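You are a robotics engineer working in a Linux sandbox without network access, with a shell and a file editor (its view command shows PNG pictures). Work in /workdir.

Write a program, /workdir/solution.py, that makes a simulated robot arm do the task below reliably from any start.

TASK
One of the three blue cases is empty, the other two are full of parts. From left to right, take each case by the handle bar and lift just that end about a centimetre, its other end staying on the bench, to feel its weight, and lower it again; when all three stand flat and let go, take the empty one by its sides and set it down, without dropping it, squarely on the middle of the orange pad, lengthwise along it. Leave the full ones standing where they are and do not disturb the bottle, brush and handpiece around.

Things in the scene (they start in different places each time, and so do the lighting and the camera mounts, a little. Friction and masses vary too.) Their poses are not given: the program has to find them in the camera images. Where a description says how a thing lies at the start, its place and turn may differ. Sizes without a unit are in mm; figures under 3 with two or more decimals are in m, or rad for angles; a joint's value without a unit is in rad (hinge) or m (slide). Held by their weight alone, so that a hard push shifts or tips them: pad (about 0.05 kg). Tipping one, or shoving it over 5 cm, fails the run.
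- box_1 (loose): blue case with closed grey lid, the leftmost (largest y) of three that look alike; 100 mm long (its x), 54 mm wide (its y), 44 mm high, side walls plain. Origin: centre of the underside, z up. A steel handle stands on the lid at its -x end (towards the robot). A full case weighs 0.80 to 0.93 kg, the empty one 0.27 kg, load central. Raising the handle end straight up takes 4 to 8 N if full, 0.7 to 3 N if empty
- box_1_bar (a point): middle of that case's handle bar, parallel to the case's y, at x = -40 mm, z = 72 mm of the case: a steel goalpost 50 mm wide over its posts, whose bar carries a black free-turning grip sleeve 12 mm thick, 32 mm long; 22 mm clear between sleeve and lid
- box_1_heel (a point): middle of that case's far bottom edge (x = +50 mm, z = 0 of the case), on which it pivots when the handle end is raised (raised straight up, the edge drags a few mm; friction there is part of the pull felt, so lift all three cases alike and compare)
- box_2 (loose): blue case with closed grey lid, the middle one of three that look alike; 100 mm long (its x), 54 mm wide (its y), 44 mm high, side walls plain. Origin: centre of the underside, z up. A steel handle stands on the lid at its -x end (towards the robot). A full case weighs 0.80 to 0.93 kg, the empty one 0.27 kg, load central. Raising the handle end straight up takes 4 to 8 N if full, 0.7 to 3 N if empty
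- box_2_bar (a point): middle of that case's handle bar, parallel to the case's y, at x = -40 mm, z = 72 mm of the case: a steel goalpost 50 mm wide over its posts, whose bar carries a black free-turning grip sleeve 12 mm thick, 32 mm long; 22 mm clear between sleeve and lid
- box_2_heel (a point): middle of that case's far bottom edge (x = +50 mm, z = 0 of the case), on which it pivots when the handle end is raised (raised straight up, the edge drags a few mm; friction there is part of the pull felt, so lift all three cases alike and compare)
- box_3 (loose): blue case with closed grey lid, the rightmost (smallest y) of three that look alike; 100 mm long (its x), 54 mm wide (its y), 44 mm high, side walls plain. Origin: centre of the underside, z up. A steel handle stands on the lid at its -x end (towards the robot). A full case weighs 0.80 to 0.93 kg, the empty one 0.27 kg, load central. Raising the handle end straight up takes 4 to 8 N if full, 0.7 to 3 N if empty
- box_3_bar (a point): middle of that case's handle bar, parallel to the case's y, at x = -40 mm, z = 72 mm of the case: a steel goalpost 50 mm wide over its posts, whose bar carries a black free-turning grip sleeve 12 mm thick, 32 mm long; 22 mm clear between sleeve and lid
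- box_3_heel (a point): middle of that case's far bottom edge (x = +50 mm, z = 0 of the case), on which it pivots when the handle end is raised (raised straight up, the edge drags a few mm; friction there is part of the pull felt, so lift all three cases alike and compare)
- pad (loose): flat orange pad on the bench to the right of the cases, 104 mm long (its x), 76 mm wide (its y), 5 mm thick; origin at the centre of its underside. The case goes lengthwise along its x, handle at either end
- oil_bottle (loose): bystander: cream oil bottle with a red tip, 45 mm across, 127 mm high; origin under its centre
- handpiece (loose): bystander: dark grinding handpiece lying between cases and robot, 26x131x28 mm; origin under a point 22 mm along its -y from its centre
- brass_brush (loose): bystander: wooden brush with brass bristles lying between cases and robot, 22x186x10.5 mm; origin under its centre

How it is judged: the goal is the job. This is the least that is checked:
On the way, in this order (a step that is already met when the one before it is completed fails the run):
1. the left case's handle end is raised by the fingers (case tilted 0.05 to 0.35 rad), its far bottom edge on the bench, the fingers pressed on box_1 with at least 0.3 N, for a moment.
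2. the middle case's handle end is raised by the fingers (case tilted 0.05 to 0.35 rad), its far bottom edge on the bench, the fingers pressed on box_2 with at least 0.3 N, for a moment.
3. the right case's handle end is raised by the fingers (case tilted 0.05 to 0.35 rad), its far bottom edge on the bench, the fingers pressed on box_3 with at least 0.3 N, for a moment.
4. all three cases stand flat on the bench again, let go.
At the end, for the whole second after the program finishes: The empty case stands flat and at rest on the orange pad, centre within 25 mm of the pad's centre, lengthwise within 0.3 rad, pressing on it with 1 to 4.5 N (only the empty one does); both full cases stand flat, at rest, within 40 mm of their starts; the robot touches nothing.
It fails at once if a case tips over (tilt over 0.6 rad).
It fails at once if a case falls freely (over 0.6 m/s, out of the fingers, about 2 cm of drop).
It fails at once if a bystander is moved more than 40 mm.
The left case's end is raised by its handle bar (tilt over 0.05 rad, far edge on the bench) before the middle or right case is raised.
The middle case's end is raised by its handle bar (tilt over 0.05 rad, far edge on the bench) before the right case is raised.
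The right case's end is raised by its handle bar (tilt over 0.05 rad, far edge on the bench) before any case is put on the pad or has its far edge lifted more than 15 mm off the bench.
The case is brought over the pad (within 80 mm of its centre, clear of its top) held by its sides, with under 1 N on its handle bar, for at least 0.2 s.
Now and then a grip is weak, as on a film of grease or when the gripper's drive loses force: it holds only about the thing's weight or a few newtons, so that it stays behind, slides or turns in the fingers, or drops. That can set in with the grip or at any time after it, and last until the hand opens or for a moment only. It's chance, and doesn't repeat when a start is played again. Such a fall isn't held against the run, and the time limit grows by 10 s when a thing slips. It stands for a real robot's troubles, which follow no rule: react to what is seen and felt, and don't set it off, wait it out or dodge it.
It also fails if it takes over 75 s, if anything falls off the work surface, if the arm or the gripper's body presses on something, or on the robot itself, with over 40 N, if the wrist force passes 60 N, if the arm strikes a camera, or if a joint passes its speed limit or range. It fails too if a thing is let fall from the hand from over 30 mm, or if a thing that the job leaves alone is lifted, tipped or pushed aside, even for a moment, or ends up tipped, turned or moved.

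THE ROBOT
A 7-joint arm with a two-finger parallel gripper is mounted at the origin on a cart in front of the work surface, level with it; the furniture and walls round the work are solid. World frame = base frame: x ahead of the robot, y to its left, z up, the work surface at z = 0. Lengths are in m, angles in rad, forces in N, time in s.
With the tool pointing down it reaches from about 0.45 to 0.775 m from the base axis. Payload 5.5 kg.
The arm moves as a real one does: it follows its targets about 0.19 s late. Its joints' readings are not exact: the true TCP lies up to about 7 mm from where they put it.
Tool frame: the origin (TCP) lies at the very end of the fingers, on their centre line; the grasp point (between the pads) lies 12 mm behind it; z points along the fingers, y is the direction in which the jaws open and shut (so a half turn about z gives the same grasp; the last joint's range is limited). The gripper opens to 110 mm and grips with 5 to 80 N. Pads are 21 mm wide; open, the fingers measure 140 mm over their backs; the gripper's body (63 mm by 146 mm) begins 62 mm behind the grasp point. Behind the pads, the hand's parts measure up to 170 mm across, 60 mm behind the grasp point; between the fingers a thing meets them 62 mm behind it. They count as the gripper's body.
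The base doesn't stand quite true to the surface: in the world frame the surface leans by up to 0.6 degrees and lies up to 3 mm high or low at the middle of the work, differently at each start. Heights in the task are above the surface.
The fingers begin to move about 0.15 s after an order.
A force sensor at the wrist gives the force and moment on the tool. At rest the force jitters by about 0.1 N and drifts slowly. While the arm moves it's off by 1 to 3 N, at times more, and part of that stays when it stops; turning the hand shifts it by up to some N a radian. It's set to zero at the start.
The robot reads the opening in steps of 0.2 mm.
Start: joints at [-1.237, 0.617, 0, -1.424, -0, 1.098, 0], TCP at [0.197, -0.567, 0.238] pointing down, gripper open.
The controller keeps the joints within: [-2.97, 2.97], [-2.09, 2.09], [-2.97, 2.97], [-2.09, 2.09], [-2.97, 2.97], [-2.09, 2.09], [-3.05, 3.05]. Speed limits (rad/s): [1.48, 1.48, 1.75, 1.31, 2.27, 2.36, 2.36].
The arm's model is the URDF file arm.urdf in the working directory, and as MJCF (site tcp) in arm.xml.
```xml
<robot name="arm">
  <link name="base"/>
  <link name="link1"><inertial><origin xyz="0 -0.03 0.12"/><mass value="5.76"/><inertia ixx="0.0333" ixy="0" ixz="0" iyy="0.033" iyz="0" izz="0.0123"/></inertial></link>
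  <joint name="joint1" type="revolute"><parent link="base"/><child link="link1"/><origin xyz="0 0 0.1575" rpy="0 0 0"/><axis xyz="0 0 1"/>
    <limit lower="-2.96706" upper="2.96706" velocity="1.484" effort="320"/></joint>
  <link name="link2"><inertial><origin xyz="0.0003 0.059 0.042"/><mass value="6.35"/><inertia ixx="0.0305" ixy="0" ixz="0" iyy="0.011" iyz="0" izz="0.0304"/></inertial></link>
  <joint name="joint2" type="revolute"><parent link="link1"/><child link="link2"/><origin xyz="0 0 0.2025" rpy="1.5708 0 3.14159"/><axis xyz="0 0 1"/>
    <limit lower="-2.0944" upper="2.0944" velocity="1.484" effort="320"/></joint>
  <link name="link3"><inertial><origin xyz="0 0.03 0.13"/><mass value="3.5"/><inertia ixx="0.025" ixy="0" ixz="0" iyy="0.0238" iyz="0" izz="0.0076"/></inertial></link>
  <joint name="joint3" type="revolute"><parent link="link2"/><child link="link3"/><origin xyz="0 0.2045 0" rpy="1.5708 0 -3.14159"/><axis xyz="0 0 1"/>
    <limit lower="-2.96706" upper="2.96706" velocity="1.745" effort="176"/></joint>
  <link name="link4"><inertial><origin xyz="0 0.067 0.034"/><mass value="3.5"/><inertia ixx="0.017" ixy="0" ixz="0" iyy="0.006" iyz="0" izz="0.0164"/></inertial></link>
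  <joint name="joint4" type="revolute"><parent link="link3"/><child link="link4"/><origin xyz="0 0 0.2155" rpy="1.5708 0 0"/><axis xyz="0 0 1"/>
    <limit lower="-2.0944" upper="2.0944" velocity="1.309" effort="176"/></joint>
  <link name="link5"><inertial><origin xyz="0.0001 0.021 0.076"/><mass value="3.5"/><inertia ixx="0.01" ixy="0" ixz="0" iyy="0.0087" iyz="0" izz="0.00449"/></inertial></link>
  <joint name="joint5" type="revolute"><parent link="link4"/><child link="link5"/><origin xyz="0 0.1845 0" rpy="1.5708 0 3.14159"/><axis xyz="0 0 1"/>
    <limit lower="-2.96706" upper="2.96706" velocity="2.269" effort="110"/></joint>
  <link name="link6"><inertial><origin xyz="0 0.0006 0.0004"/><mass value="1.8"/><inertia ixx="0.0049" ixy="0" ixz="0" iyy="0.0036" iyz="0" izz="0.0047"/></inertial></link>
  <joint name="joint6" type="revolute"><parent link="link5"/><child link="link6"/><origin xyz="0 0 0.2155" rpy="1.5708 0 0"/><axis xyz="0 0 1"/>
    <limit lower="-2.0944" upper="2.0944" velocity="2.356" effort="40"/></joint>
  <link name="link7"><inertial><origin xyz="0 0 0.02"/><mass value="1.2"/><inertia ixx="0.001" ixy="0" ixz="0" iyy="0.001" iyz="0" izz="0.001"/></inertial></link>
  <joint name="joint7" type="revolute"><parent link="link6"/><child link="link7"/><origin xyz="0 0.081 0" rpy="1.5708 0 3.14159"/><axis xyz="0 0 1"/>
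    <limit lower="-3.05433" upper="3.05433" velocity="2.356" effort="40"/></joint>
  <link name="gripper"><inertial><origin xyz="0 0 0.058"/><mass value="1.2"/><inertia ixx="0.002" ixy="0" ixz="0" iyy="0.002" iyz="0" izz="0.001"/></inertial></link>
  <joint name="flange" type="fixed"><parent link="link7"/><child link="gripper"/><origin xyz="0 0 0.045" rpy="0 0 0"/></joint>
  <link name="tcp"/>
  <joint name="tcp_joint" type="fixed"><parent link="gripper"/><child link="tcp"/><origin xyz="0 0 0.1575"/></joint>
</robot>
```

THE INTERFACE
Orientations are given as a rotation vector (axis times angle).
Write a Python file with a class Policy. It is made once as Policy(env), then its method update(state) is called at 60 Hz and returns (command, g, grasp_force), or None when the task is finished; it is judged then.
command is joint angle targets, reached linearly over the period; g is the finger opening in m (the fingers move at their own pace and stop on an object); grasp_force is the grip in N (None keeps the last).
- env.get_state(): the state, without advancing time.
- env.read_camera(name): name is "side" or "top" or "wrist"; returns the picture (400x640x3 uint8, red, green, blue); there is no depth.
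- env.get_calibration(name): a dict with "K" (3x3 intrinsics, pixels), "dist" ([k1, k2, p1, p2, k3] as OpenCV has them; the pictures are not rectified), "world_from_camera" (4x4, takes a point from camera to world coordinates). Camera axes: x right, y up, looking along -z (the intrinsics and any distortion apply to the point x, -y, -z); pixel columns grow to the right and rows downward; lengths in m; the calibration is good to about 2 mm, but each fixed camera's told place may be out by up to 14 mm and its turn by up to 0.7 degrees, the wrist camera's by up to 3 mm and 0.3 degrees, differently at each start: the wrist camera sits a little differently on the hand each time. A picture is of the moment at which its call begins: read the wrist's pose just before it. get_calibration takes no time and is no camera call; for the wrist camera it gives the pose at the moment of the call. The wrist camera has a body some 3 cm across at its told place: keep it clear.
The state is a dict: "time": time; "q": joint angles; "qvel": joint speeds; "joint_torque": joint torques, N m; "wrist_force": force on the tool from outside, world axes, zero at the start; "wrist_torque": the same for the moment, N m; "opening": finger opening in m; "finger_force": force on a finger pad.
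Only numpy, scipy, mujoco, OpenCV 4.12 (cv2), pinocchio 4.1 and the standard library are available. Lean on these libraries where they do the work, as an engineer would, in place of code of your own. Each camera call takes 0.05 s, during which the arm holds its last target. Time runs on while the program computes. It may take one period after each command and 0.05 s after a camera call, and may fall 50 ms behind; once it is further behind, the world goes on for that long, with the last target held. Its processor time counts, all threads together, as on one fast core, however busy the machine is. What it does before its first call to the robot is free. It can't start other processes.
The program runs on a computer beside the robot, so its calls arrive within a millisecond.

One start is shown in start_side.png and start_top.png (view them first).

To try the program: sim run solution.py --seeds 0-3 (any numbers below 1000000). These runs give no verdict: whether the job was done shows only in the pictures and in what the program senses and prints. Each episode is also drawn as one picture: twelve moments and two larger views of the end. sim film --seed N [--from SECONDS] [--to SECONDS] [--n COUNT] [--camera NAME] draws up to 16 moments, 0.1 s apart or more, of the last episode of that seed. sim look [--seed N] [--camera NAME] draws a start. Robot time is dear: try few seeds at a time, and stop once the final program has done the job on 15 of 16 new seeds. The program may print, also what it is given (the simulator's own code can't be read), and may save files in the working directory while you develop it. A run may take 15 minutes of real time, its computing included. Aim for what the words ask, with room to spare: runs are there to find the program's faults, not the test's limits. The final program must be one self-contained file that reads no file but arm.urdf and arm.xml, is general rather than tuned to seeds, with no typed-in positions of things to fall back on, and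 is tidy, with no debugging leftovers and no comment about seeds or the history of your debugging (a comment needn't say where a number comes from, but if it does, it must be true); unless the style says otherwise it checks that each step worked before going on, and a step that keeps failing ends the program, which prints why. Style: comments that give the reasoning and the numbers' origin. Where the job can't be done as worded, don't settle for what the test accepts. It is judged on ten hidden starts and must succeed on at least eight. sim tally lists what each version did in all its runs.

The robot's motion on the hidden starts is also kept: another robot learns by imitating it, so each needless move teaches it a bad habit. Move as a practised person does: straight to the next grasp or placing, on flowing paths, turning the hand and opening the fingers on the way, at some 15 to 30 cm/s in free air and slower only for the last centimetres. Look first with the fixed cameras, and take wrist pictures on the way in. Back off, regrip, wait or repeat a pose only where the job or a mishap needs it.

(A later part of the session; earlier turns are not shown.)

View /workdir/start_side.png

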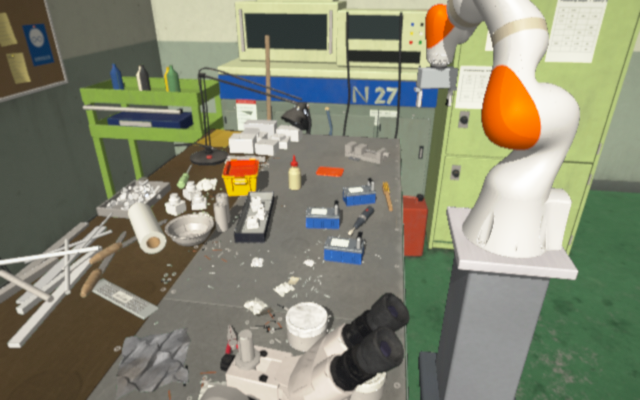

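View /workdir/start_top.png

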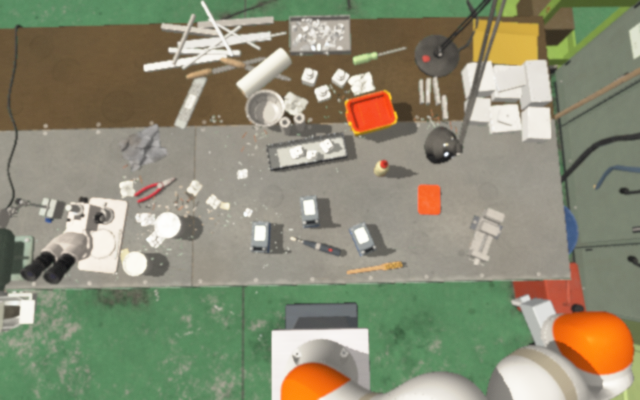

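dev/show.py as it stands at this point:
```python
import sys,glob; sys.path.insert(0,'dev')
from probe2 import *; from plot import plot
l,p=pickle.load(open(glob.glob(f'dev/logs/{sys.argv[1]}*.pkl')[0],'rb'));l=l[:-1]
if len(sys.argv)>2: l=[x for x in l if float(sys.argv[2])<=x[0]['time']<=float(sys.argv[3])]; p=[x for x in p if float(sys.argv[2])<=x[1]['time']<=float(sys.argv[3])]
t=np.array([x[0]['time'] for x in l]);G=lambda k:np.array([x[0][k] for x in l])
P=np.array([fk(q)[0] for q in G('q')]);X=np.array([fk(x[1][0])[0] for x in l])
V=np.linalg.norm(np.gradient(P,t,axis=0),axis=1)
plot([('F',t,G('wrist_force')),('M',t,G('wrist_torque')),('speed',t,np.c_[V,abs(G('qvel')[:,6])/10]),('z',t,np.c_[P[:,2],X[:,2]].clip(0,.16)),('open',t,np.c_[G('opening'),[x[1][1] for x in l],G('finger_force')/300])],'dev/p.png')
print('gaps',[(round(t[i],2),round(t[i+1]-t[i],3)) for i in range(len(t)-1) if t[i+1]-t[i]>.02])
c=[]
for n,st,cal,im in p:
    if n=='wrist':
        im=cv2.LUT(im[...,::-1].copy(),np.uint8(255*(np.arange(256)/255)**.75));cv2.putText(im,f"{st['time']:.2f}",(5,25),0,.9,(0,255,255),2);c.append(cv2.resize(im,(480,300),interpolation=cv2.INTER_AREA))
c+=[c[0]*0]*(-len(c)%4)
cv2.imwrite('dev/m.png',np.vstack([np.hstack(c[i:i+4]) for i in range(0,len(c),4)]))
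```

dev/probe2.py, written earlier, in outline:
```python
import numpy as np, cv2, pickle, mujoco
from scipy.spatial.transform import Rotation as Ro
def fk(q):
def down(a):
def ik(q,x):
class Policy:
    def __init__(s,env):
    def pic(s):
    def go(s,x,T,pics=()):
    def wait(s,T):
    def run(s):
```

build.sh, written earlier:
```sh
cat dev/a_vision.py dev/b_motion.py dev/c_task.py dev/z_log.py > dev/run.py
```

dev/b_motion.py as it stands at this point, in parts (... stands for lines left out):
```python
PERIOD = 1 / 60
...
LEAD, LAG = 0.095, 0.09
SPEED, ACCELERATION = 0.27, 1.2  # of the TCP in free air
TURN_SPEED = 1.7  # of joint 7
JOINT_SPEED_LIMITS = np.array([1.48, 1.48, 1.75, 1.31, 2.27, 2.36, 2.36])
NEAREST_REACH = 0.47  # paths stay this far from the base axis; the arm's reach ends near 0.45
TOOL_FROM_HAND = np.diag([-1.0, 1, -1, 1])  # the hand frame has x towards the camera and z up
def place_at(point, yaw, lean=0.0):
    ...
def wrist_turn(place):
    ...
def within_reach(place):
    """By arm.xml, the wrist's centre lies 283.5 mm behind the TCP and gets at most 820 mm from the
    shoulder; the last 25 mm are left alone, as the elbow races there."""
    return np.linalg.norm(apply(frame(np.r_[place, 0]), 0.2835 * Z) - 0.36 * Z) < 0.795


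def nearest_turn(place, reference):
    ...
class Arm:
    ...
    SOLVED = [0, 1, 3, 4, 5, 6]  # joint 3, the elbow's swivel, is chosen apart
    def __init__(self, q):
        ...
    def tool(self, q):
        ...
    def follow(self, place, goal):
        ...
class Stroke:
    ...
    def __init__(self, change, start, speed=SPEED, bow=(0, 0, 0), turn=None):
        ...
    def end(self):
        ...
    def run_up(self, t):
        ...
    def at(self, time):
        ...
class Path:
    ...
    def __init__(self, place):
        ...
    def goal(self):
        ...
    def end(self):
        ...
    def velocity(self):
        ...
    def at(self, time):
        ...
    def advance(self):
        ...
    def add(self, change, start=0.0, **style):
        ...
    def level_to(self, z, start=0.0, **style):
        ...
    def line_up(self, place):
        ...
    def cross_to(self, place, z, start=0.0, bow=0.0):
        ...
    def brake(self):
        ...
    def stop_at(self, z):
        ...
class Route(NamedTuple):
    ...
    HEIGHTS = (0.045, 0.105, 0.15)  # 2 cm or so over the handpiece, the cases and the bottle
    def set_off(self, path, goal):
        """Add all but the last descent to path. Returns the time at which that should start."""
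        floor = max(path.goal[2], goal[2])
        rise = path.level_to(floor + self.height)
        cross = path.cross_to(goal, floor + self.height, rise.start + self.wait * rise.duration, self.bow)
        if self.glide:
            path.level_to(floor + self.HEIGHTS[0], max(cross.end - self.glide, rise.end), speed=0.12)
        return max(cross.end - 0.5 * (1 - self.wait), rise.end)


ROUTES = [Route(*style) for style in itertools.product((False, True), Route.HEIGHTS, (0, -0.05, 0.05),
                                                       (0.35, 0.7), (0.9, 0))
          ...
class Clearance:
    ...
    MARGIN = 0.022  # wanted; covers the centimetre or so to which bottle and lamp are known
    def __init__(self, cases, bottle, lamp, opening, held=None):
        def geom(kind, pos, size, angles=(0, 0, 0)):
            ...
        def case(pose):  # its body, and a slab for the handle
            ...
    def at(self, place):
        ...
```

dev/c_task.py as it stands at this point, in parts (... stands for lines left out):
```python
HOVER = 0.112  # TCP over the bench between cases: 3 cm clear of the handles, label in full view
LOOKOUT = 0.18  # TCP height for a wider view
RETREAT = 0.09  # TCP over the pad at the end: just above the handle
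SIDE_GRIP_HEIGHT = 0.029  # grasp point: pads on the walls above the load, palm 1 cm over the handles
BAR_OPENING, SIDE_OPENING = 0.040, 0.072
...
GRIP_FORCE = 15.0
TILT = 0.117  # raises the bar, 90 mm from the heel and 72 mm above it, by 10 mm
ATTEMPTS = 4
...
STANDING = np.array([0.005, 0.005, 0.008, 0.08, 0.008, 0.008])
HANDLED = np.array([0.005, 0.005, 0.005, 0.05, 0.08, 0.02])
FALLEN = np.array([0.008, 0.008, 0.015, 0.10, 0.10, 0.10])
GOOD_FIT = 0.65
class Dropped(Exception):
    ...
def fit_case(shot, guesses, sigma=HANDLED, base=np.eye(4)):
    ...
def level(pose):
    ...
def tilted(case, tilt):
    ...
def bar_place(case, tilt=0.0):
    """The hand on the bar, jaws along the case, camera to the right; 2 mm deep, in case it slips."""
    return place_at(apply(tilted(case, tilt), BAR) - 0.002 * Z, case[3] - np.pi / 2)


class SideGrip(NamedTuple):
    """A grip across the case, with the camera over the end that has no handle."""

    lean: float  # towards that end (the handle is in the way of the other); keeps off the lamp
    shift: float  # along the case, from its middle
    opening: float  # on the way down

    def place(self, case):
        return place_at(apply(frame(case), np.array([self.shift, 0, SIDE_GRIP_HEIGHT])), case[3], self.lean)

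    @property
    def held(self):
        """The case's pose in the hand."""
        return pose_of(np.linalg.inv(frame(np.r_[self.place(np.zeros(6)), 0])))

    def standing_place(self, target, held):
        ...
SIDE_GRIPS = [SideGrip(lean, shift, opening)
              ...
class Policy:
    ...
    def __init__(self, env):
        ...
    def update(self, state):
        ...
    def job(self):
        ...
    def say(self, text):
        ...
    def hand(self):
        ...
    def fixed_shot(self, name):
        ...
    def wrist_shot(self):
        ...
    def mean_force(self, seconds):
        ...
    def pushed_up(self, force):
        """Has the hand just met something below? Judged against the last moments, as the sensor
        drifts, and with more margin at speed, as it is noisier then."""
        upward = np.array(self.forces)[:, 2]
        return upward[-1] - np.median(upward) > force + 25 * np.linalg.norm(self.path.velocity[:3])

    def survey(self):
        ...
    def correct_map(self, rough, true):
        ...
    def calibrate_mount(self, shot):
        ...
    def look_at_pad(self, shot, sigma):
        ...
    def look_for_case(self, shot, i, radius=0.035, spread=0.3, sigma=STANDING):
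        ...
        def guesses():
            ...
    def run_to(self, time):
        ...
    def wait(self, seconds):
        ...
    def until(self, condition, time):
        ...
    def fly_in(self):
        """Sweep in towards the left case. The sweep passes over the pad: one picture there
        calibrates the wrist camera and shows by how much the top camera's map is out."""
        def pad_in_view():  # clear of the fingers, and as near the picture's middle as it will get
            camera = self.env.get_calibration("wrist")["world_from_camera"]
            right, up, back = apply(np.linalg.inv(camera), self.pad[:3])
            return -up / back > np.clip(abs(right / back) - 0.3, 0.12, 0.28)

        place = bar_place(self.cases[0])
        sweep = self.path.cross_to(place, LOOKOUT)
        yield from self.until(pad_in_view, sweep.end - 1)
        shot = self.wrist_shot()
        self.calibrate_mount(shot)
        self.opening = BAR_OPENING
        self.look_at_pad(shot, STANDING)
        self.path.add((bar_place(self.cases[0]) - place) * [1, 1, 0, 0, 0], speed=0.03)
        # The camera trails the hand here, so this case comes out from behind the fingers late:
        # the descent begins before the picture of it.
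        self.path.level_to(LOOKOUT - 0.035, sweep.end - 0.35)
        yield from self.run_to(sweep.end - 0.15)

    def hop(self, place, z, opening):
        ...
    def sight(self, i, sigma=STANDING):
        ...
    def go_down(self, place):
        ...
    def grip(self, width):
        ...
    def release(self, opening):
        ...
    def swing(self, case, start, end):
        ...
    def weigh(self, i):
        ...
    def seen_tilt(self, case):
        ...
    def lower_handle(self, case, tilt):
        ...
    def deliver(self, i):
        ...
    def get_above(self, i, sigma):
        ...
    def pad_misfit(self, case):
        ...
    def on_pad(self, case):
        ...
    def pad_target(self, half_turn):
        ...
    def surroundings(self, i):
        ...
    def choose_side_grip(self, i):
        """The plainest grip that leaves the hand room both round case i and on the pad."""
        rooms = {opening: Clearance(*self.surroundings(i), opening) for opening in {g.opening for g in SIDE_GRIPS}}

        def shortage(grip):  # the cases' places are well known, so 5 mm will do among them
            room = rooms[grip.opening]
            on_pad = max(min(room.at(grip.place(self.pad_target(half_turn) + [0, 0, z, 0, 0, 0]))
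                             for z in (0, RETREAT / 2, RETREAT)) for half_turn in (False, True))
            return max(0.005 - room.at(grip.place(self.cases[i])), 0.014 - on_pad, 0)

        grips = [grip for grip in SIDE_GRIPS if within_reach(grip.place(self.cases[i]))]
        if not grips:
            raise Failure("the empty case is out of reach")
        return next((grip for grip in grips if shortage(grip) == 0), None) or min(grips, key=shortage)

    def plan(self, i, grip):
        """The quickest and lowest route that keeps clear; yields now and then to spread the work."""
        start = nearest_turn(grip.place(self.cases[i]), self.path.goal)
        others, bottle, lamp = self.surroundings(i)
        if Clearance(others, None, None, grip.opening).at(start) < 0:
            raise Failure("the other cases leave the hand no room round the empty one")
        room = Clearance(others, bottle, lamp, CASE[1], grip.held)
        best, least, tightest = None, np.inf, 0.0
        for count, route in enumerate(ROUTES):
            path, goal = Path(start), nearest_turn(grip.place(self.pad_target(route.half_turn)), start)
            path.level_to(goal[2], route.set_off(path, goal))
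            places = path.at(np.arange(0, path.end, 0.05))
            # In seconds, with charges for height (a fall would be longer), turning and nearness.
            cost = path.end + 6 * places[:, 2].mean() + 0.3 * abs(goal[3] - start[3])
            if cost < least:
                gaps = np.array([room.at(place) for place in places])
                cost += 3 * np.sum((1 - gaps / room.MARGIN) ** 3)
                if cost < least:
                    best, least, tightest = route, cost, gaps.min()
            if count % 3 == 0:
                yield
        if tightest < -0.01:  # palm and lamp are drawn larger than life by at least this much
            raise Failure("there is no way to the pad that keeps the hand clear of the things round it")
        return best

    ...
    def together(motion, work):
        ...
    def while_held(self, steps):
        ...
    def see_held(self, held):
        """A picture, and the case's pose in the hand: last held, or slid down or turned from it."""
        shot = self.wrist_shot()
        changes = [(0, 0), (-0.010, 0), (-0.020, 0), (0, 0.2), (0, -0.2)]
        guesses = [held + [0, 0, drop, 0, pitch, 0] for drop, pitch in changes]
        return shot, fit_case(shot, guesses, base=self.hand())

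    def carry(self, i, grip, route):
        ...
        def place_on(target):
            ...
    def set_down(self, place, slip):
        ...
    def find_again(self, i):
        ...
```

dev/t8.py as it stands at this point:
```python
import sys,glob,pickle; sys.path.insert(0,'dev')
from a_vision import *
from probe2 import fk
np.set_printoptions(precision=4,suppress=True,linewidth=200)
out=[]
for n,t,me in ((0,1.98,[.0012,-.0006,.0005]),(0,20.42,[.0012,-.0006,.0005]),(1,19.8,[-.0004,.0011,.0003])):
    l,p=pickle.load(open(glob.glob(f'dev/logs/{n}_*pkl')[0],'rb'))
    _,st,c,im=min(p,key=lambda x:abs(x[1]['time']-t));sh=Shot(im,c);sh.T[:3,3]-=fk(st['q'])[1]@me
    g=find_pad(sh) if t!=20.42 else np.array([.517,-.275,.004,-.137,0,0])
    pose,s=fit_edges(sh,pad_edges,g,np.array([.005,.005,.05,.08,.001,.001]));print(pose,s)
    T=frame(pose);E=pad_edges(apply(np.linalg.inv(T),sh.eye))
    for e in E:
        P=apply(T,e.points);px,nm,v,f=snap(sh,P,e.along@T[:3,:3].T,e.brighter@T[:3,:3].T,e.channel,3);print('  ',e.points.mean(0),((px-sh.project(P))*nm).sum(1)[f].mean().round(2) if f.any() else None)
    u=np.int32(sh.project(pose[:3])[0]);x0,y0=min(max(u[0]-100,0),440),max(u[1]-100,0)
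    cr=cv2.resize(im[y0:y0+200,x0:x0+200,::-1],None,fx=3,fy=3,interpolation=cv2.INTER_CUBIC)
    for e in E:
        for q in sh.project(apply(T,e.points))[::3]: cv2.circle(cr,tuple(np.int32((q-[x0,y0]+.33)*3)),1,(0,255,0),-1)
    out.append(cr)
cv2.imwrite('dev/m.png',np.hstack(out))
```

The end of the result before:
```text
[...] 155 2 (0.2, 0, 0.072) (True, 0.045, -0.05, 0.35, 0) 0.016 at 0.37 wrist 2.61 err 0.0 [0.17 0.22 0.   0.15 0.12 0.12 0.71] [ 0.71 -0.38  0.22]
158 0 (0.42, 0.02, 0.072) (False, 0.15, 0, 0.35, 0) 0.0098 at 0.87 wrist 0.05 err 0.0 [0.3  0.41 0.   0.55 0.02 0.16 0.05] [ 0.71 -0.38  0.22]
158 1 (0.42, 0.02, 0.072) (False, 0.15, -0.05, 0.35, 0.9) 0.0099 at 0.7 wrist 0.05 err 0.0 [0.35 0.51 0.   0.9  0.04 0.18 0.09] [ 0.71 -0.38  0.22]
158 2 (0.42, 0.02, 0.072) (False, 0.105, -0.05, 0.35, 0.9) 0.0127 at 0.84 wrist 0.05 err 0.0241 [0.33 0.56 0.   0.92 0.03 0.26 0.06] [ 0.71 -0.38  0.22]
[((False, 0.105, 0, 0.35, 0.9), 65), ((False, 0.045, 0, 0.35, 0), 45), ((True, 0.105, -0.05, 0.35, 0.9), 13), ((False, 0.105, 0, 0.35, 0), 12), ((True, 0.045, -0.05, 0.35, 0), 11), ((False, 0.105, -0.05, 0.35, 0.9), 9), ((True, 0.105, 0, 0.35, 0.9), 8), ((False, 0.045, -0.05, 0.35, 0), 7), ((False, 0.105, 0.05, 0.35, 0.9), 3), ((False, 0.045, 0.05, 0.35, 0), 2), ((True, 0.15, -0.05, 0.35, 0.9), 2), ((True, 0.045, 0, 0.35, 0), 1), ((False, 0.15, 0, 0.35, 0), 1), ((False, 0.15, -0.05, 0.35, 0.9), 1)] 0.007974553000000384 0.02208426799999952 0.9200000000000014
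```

```bash
cd /workdir; python3 - <<'E'
def sub(s,a,b):
    assert s.count(a)==1,(s.count(a),a); return s.replace(a,b)
s=open('dev/b_motion.py').read()
s=sub(s,'''        if self.glide:
            path.level_to(floor + self.HEIGHTS[0], max(cross.end - self.glide, rise.end), speed=0.12)
        return max(cross.end - 0.5 * (1 - self.wait), rise.end)
''','''        down = max(cross.end - 0.5 * (1 - self.wait), rise.end)
        if self.glide:
            sink = path.level_to(floor + self.HEIGHTS[0], max(cross.end - self.glide, rise.end), speed=0.13)
            down = max(down, sink.end - sink.ramp)
        return down
''')
s=sub(s,"the last 25 mm are left alone","the last 30 mm are left alone").replace("< 0.795","< 0.79")
open('dev/b_motion.py','w').write(s)
s=open('dev/c_task.py').read()
s=sub(s,'''    @property
    def held(self):''','''    @property
    def half_turns(self):
        """A lean helps only if it is towards the robot at the pad, which takes the half turn."""
        return (True,) if self.lean else (False, True)

    @property
    def held(self):''')
s=sub(s,"for half_turn in (False, True))","for half_turn in grip.half_turns)")
s=sub(s,"0.014 - on_pad","0.010 - on_pad")
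s=sub(s,"enumerate(ROUTES):","enumerate(route for route in ROUTES if route.half_turn in grip.half_turns):")
open('dev/c_task.py','w').write(s)
E
cat dev/a_vision.py dev/b_motion.py dev/c_task.py > dev/plain.py; python3 dev/t14.py | cut -c1-140; sh dev/build.sh; sim run dev/run.py --seeds 111,155
```

```text
103 0 (0.2, 0, 0.072) (True, 0.105, -0.05, 0.35, 0.9) 0.0184 at 0.74 wrist 2.63 err 0.0 [0.37 0.42 0.   0.52 0.12 0.16 0.59] [ 0.71 -0.39  0
103 1 (0.2, 0, 0.072) (True, 0.105, -0.05, 0.35, 0.9) 0.0166 at 0.72 wrist 2.63 err 0.0 [0.38 0.39 0.   0.48 0.14 0.15 0.68] [ 0.71 -0.39  0
103 2 (0.2, 0, 0.072) (True, 0.045, -0.05, 0.35, 0) 0.0118 at 0.0 wrist 2.63 err 0.0 [0.19 0.22 0.   0.16 0.13 0.12 0.72] [ 0.71 -0.39  0.22
111 0 (0.42, 0.02, 0.072) (True, 0.105, -0.05, 0.35, 0.9) 0.0118 at 0.87 wrist 2.18 err 0.0 [0.38 0.45 0.   0.63 0.1  0.2  0.37] [ 0.71 -0.3
111 1 (0.42, 0.02, 0.072) (True, 0.045, -0.05, 0.35, 0) 0.0028 at 0.0 wrist 2.18 err 0.0 [0.34 0.23 0.   0.08 0.16 0.21 0.49] [ 0.71 -0.38  
111 2 (0.42, 0.02, 0.072) (True, 0.105, -0.05, 0.35, 0.9) -0.0086 at 0.0 wrist 2.18 err 0.0 [0.24 0.36 0.   0.45 0.17 0.29 0.39] [ 0.71 -0.3
116 0 (0, 0.012, 0.072) (True, 0.105, 0, 0.35, 0.9) 0.01 at 0.0 wrist -3.03 err 0.0 [0.41 0.36 0.14 0.5  0.14 0.21 0.7 ] [ 0.71 -0.38  0.22]
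116 1 (0, 0.012, 0.072) (True, 0.105, -0.05, 0.35, 0.9) 0.0167 at 0.96 wrist -3.03 err 0.0 [0.33 0.38 0.14 0.57 0.13 0.2  0.75] [ 0.71 -0.38
116 2 (0, 0.012, 0.072) (True, 0.045, -0.05, 0.35, 0) 0.0167 at 0.96 wrist -3.03 err 0.0 [0.24 0.26 0.14 0.39 0.14 0.16 0.75] [ 0.71 -0.38  
126 0 (0.2, 0, 0.072) (True, 0.105, 0, 0.35, 0.9) 0.022 at 0.0 wrist 2.69 err 0.0 [0.4  0.36 0.   0.4  0.13 0.17 0.58] [ 0.71 -0.39  0.22]
126 1 (0.2, 0, 0.072) (True, 0.105, -0.05, 0.35, 0.9) 0.022 at 0.0 wrist 2.69 err 0.0 [0.37 0.34 0.   0.38 0.16 0.18 0.78] [ 0.71 -0.39  0.2
126 2 (0.2, 0, 0.072) (True, 0.045, -0.05, 0.35, 0) 0.022 at 0.0 wrist 2.69 err 0.0 [0.26 0.23 0.   0.26 0.15 0.12 0.75] [ 0.71 -0.39  0.22]
129 2 (0, 0, 0.072) (False, 0.105, -0.05, 0.35, 0.9) 0.0081 at 0.0 wrist -1.03 err 0.0 [0.3  0.4  0.   0.55 0.   0.16 0.23] [ 0.71 -0.39  0.
147 0 (0, 0.012, 0.072) (True, 0.105, -0.05, 0.35, 0.9) 0.0137 at 0.77 wrist 2.71 err 0.0 [0.31 0.42 0.   0.51 0.   0.14 0.63] [ 0.72 -0.38 
147 1 (0, 0.012, 0.072) (True, 0.105, -0.05, 0.35, 0.9) 0.0203 at 0.96 wrist 2.71 err 0.0 [0.26 0.37 0.   0.57 0.   0.18 0.77] [ 0.72 -0.38 
147 2 (0, 0.012, 0.072) (True, 0.045, -0.05, 0.35, 0) 0.0203 at 0.96 wrist 2.71 err 0.0 [0.19 0.26 0.   0.44 0.   0.15 0.79] [ 0.72 -0.38  0
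155 0 (0.2, 0, 0.072) (True, 0.15, -0.05, 0.35, 0.9) 0.0178 at 0.83 wrist 2.61 err 0.0 [0.4  0.47 0.   0.47 0.1  0.17 0.58] [ 0.71 -0.38  0.
155 1 (0.2, 0, 0.072) (True, 0.15, -0.05, 0.35, 0.9) 0.0174 at 0.81 wrist 2.61 err 0.0 [0.37 0.37 0.   0.36 0.12 0.18 0.73] [ 0.71 -0.38  0.
155 2 (0.2, 0, 0.072) (True, 0.045, -0.05, 0.35, 0) 0.016 at 0.37 wrist 2.61 err 0.0 [0.17 0.22 0.   0.15 0.12 0.12 0.71] [ 0.71 -0.38  0.22
158 0 (0.42, 0.02, 0.072) (True, 0.15, -0.05, 0.35, 0.9) 0.0017 at 0.96 wrist -3.09 err 0.0 [0.35 0.42 0.25 0.48 0.7  0.28 0.71] [ 0.71 -0.3
158 1 (0.42, 0.02, 0.072) (True, 0.15, 0, 0.35, 0) 0.0017 at 0.97 wrist -3.09 err 0.0 [0.32 0.38 0.25 0.29 0.79 0.24 0.87] [ 0.71 -0.38  0.2
158 2 (0.42, 0.02, 0.072) (True, 0.15, 0, 0.7, 0.9) 0.0017 at 0.99 wrist -3.09 err 0.0 [0.24 0.32 0.25 0.25 0.7  0.3  0.64] [ 0.71 -0.38  0.
[((False, 0.105, 0, 0.35, 0.9), 63), ((False, 0.045, 0, 0.35, 0), 45), ((False, 0.105, 0, 0.35, 0), 12), ((True, 0.105, -0.05, 0.35, 0.9), 1
seed 111: ran (25.29 s, 0.11 s of it while the program computed)
  peaks (forces smoothed over 0.04 s; joint_speed as a share of its limit): {'wrist_N': 5.66, 'joint_speed': 0.65}
  printed:
    13.7 s: Pulls [1.9 5.  5.4] N: case 1 is the empty one.
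    15.38 ROUTE (True, 0.105, -0.05, 0.35, 0.9) (0.42, 0.02, 0.072) lamp [ 0.7091 -0.3699  0.2318] bottle [ 0.6753 -0.1671  0.0068]
    16.6 s: The grip is weak: putting the case back.
    18.38 TOUCH mm 1.3401
    18.6 s: Taking the case again.
    18.81 ROUTE (True, 0.105, -0.05, 0.35, 0.9) (0.42, 0.02, 0.072) lamp [ 0.7091 -0.3699  0.2318] bottle [ 0.6753 -0.1671  0.0068]
    23.01 TOUCH mm 0.0678
    23.2 s: The case stands on the pad, 1.0 mm and 0.02 rad from true.
    log /workdir/dev/logs/17_3832.pkl
seed 155: ran (22.46 s, 0.11 s of it while the program computed)
  peaks (forces smoothed over 0.04 s; joint_speed as a share of its limit): {'wrist_N': 5.83, 'joint_speed': 0.73}
  printed:
    14.1 s: Pulls [5.2 1.5 5.4] N: case 2 is the empty one.
    15.71 ROUTE (True, 0.105, -0.05, 0.35, 0.9) (0.2, 0, 0.072) lamp [ 0.7109 -0.3853  0.2085] bottle [ 0.728  -0.2305  0.0035]
    20.18 TOUCH mm 0.4335
    20.4 s: The case stands on the pad, 0.2 mm and 0.00 rad from true.
    log /workdir/dev/logs/16_3831.pkl
seed 111 drawn, picture: /workdir/pics/film_21_111.png
seed 155 drawn, picture: /workdir/pics/film_21_155.png
2 run
```

```bash
cd /workdir; tail -n 18 dev/logs/17_*.txt; tail -n 10 dev/logs/16_*.txt;  python3 dev/show.py 17_ 13.8 30
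```

View /workdir/dev/m.png

View /workdir/dev/p.png

```text
13.71 Pulls [1.9 5.  5.4] N: case 1 is the empty one.
15.16 case [ 0.5432  0.2502  0.0048 -0.2724 -0.0117 -0.0055] 0.97 d [ 1.45 -0.34 -0.59 -0.   -0.01 -0.  ]
15.38 ROUTE (True, 0.105, -0.05, 0.35, 0.9) (0.42, 0.02, 0.072) lamp [ 0.7091 -0.3699  0.2318] bottle [ 0.6753 -0.1671  0.0068]
16.56 case [-0.0064  0.     -0.0226  0.     -0.42    0.    ] 0.00 d [0. 0. 0. 0. 0. 0.]
16.56 case [-0.0025 -0.0002 -0.0284  0.0056 -0.4842 -0.001 ] 1.00 d [ 3.97 -0.23  4.21  0.01 -0.06 -0.  ]
16.56 The grip is weak: putting the case back.
16.91 case [-0.0023 -0.0003 -0.0286  0.0075 -0.4883 -0.0023] 1.00 d [ 0.13 -0.07 -0.16  0.   -0.   -0.  ]
18.38 TOUCH mm 1.3401
18.59 case [ 0.5449  0.25    0.0039 -0.2698 -0.0334 -0.0022] 0.95 d [ 1.68 -0.28 -0.97  0.   -0.02  0.  ]
18.59 Taking the case again.
18.81 ROUTE (True, 0.105, -0.05, 0.35, 0.9) (0.42, 0.02, 0.072) lamp [ 0.7091 -0.3699  0.2318] bottle [ 0.6753 -0.1671  0.0068]
19.69 case [-0.0054  0.     -0.0215  0.0013 -0.4403 -0.0005] 1.00 d [ 1.01  0.    1.16  0.   -0.02 -0.  ]
21.62 case [-0.0058  0.0001 -0.022  -0.0035 -0.4316  0.0013] 1.00 d [ 0.66  0.09  0.65 -0.   -0.01  0.  ]
21.62 pad_ [ 0.6351 -0.3021  0.0078  0.5053  0.     -0.0004] 1.00 d [-1.3   0.23 -0.31 -0.    0.   -0.  ]
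22.04 case [-0.0059 -0.0001 -0.0222 -0.0007 -0.4275 -0.0001] 0.97 d [-0.14 -0.14 -0.21  0.    0.   -0.  ]
23.01 TOUCH mm 0.0678
23.23 case [ 0.6349 -0.302   0.0118  3.6494 -0.0153  0.0049] 1.00 d [-0.21  0.14 -0.97  0.   -0.02  0.  ]
23.23 The case stands on the pad, 1.0 mm and 0.02 rad from true.
14.07 Pulls [5.2 1.5 5.4] N: case 2 is the empty one.
15.49 case [ 0.5533  0.1111  0.0051  0.505  -0.0043 -0.0021] 1.00 d [ 0.08 -0.14 -0.32  0.    0.   -0.  ]
15.71 ROUTE (True, 0.105, -0.05, 0.35, 0.9) (0.2, 0, 0.072) lamp [ 0.7109 -0.3853  0.2085] bottle [ 0.728  -0.2305  0.0035]
16.84 case [ 0.0059 -0.     -0.0164  0.0003 -0.2068 -0.0002] 1.00 d [ 0.13 -0.04  0.05  0.   -0.01 -0.  ]
18.76 case [ 0.0059  0.     -0.0164 -0.0015 -0.2053  0.0024] 1.00 d [ 0.13  0.03  0.02 -0.   -0.01  0.  ]
18.76 pad_ [ 0.5974 -0.3676  0.0031 -0.0466 -0.0003  0.0002] 0.98 d [-1.5   0.16  1.63 -0.   -0.    0.  ]
19.27 case [ 0.0059  0.0001 -0.0164 -0.002  -0.2045  0.0042] 1.00 d [-0.02  0.09  0.02 -0.    0.    0.  ]
20.18 TOUCH mm 0.4335
20.39 case [ 0.5974 -0.3677  0.0083  3.0949 -0.004  -0.0009] 1.00 d [-0.01 -0.07  0.17 -0.   -0.   -0.  ]
20.39 The case stands on the pad, 0.2 mm and 0.00 rad from true.
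gaps [(np.float64(15.16), np.float64(0.067)), (np.float64(16.56), np.float64(0.067)), (np.float64(16.91), np.float64(0.067)), (np.float64(18.59), np.float64(0.067)), (np.float64(19.69), np.float64(0.067)), (np.float64(21.62), np.float64(0.067)), (np.float64(22.04), np.float64(0.067)), (np.float64(23.22), np.float64(0.067))]
```

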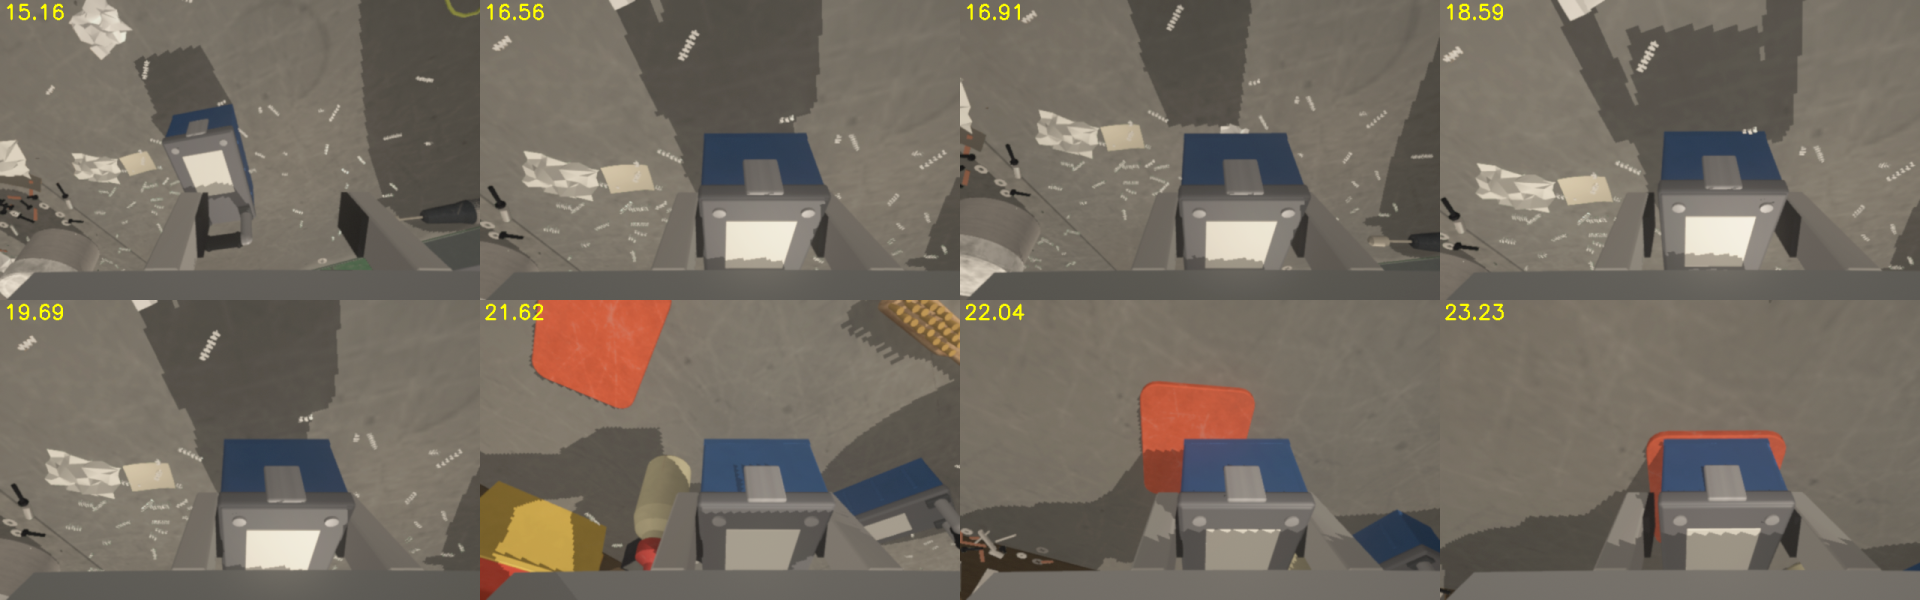

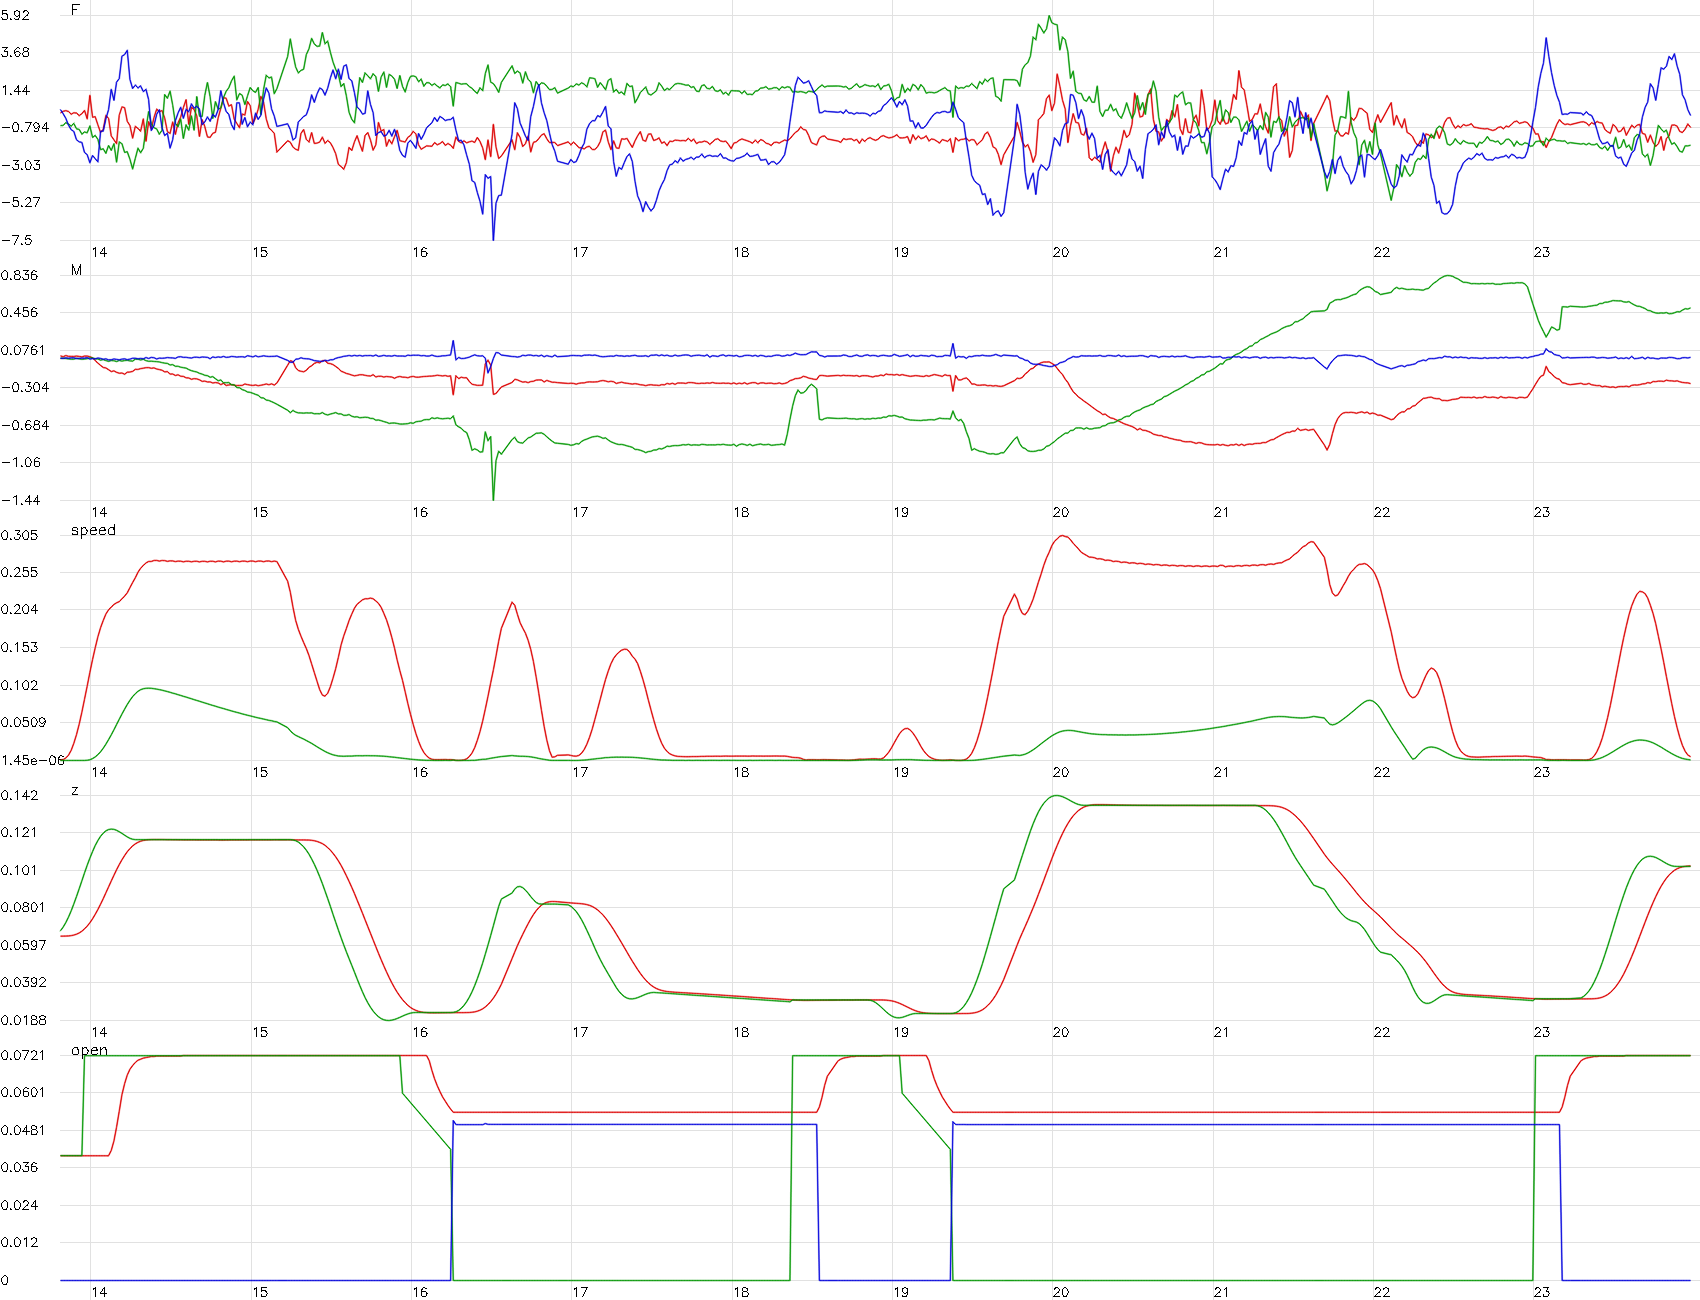

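```bash
cd /workdir; cat > dev/t16.py <<'E'
import sys,glob,pickle;from probe2 import fk;import numpy as np
for n in range(2,18):
    f=glob.glob(f'dev/logs/{n}_*pkl')[0];l,p=pickle.load(open(f,'rb'));t=np.array([x[0]['time'] for x in l]);F=np.array([x[0]['wrist_force'][2] for x in l]);P=np.array([fk(x[0]['q'])[0] for x in l]);v=np.linalg.norm(np.gradient(P,t,axis=0),axis=1)
    for ln in open(f[:-3]+'txt'):
        if 'TOUCH' in ln:
            k=np.argmin(abs(t-float(ln.split()[0])));k0=np.searchsorted(t,max(x[1]['time'] for x in p if x[1]['time']<t[k]))+1
            print(n,[round(max(F[j]-np.percentile(F[j-17:j+1],q)-25*v[j+5] for j in range(k0,k-6)),1) for q in (50,75)],'at touch',[round(F[k]-np.percentile(F[k-17:k+1],q),1) for q in (50,75)],'peak',F[k:k+12].max().round(1))
E
python3 dev/t16.py | sed 's/np.float64//g'
python3 - <<'E'
def sub(s,a,b):
    assert s.count(a)==1,(s.count(a),a); return s.replace(a,b)
s=open('/workdir/dev/c_task.py').read()
s=sub(s,'''        """Has the hand just met something below? Judged against the last moments, as the sensor
        drifts, and with more margin at speed, as it is noisier then."""''','''        """Has the hand just met something below? Judged against the upper quartile of the last
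        moments, as the reading drifts and dips on braking, and with more margin at speed."""''')
s=sub(s,"np.median(upward)","np.percentile(upward, 75)")
s=sub(s,'''        shot = self.wrist_shot()
        changes = [(0, 0), (-0.010, 0), (-0.020, 0), (0, 0.2), (0, -0.2)]
        guesses = [held + [0, 0, drop, 0, pitch, 0] for drop, pitch in changes]
        return shot, fit_case(shot, guesses, base=self.hand())
''','''        shot, hand = self.wrist_shot(), self.hand()
        pivot, up = GRASP_DEPTH * Z, hand[2, :3]
        guesses = [pose_of(frame([*pivot - slide * up, 0, turn, 0]) @ frame([*-pivot, 0, 0, 0]) @ frame(held))
                   for slide, turn in [(0, 0), (0.008, 0), (0.018, 0), (0.003, 0.2), (0.003, -0.2)]]
        return shot, fit_case(shot, guesses, base=hand)
''')
s=sub(s,'''        return next((grip for grip in grips if shortage(grip) == 0), None) or min(grips, key=shortage)
''','''        # If none has all the room wanted, an awkward grip must gain a few millimetres to be worth it.
        return (next((grip for grip in grips if shortage(grip) == 0), None)
                or min(grips, key=lambda grip: shortage(grip) + 0.01 * grip.lean + 0.1 * abs(grip.shift)))
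''')
open('/workdir/dev/c_task.py','w').write(s)
E
sh dev/build.sh
cat > dev/bar.txt <<'E'

_L2 = Policy
class Policy(_L2):
    t1 = None
    def swing(self, *a):
        if self.t1 is None: self.t1 = self.state['time']
        return super().swing(*a)
    def update(self, st):
        r = super().update(st)
        if r is not None and self.t1 is not None and st['time'] - self.t1 < 0.45:
            return r[0], 0.018, r[2]
        return r
E
(cat dev/run.py dev/drop.txt dev/bar.txt; echo "DELAY, SPAN = 0.75, 0.2") > dev/drop_b.py; sim run dev/drop_b.py --seeds 106,200
```

```text
2 [(1.4), (0.4)] at touch [(5.3), (5.1)] peak 10.9
3 [(2.3), (0.5)] at touch [(3.7), (3.4)] peak 6.5
4 [(0.7), (-1.7)] at touch [(2.7), (0.7)] peak -0.2
5 [(1.2), (0.3)] at touch [(4.6), (4.5)] peak 5.6
5 [(1.1), (0.2)] at touch [(10.3), (10.3)] peak 15.1
6 [(-2.1), (-2.7)] at touch [(11.6), (10.0)] peak 17.2
7 [(2.1), (0.7)] at touch [(2.7), (2.6)] peak 1.5
8 [(1.9), (0.7)] at touch [(3.5), (3.4)] peak 1.5
9 [(0.7), (0.0)] at touch [(7.5), (7.5)] peak 9.1
10 [(2.3), (0.8)] at touch [(3.3), (3.2)] peak 9.4
11 [(2.2), (1.3)] at touch [(2.7), (2.5)] peak 9.3
12 [(1.2), (0.2)] at touch [(3.2), (3.1)] peak 8.1
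14 [(1.7), (0.4)] at touch [(5.5), (5.4)] peak 10.4
15 [(1.0), (0.3)] at touch [(4.0), (3.9)] peak 3.4
15 [(0.4), (0.0)] at touch [(3.4), (3.3)] peak 4.1
16 [(1.0), (0.0)] at touch [(4.4), (4.3)] peak 7.8
17 [(1.6), (0.4)] at touch [(3.2), (3.0)] peak 2.2
17 [(1.5), (0.3)] at touch [(3.0), (2.8)] peak 4.6
seed 106: ran (25.69 s, 0.09 s of it while the program computed)
  peaks (forces smoothed over 0.04 s; joint_speed as a share of its limit): {'wrist_N': 14.38, 'joint_speed': 0.72}
  printed:
    6.3 s: The handle of case 1 did not come up with the fingers: gripping again.
    15.8 s: Pulls [5.1 4.9 1.4] N: case 3 is the empty one.
    17.38 ROUTE (False, 0.045, 0, 0.35, 0) (0, 0, 0.072) lamp [ 0.7013 -0.3709  0.2277] bottle [ 0.707  -0.1584  0.0027]
    19.2 s: The case has slipped out of the fingers: looking for it.
    21.3 s: Taking the case again.
    21.66 ROUTE (False, 0.045, 0, 0.35, 0) (0, 0, 0.072) lamp [ 0.7013 -0.3709  0.2277] bottle [ 0.707  -0.1584  0.0027]
    22.5 s: Taking the case again.
    22.86 ROUTE (False, 0.045, 0, 0.35, 0) (0, 0, 0.072) lamp [ 0.7013 -0.3709  0.2277] bottle [ 0.707  -0.1584  0.0027]
    23.4 s: Taking the case again.
    23.79 ROUTE (False, 0.045, 0, 0.35, 0) (0, 0, 0.072) lamp [ 0.7013 -0.3709  0.2277] bottle [ 0.707  -0.1584  0.0027]
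    24.3 s: Taking the case again.
    24.3 s: Giving up: the empty case could not be stood on the pad.
    log /workdir/dev/logs/18_3932.pkl
seed 200: ran (28.72 s, 0.12 s of it while the program computed)
  peaks (forces smoothed over 0.04 s; joint_speed as a share of its limit): {'wrist_N': 17.37, 'joint_speed': 0.85}
  printed:
    6.6 s: The handle of case 1 did not come up with the fingers: gripping again.
    16.6 s: Pulls [5.5 4.8 1.8] N: case 3 is the empty one.
    17.95 ROUTE (True, 0.045, -0.05, 0.35, 0) (0.3, 0.005, 0.072) lamp [ 0.7029 -0.3808  0.2295] bottle [ 0.7336 -0.2076  0.0045]
    20.0 s: The case has slipped out of the fingers: looking for it.
    22.1 s: Taking the case again.
    22.37 ROUTE (True, 0.045, 0, 0.35, 0) (0.3, 0.005, 0.072) lamp [ 0.7029 -0.3808  0.2295] bottle [ 0.7336 -0.2076  0.0045]
    26.43 TOUCH mm 1.4414
    26.6 s: The case stands on the pad, 1.2 mm and 0.00 rad from true.
    log /workdir/dev/logs/19_3934.pkl
seed 106 drawn, picture: /workdir/pics/film_23_106.png
seed 200 drawn, picture: /workdir/pics/film_23_200.png
2 run
```

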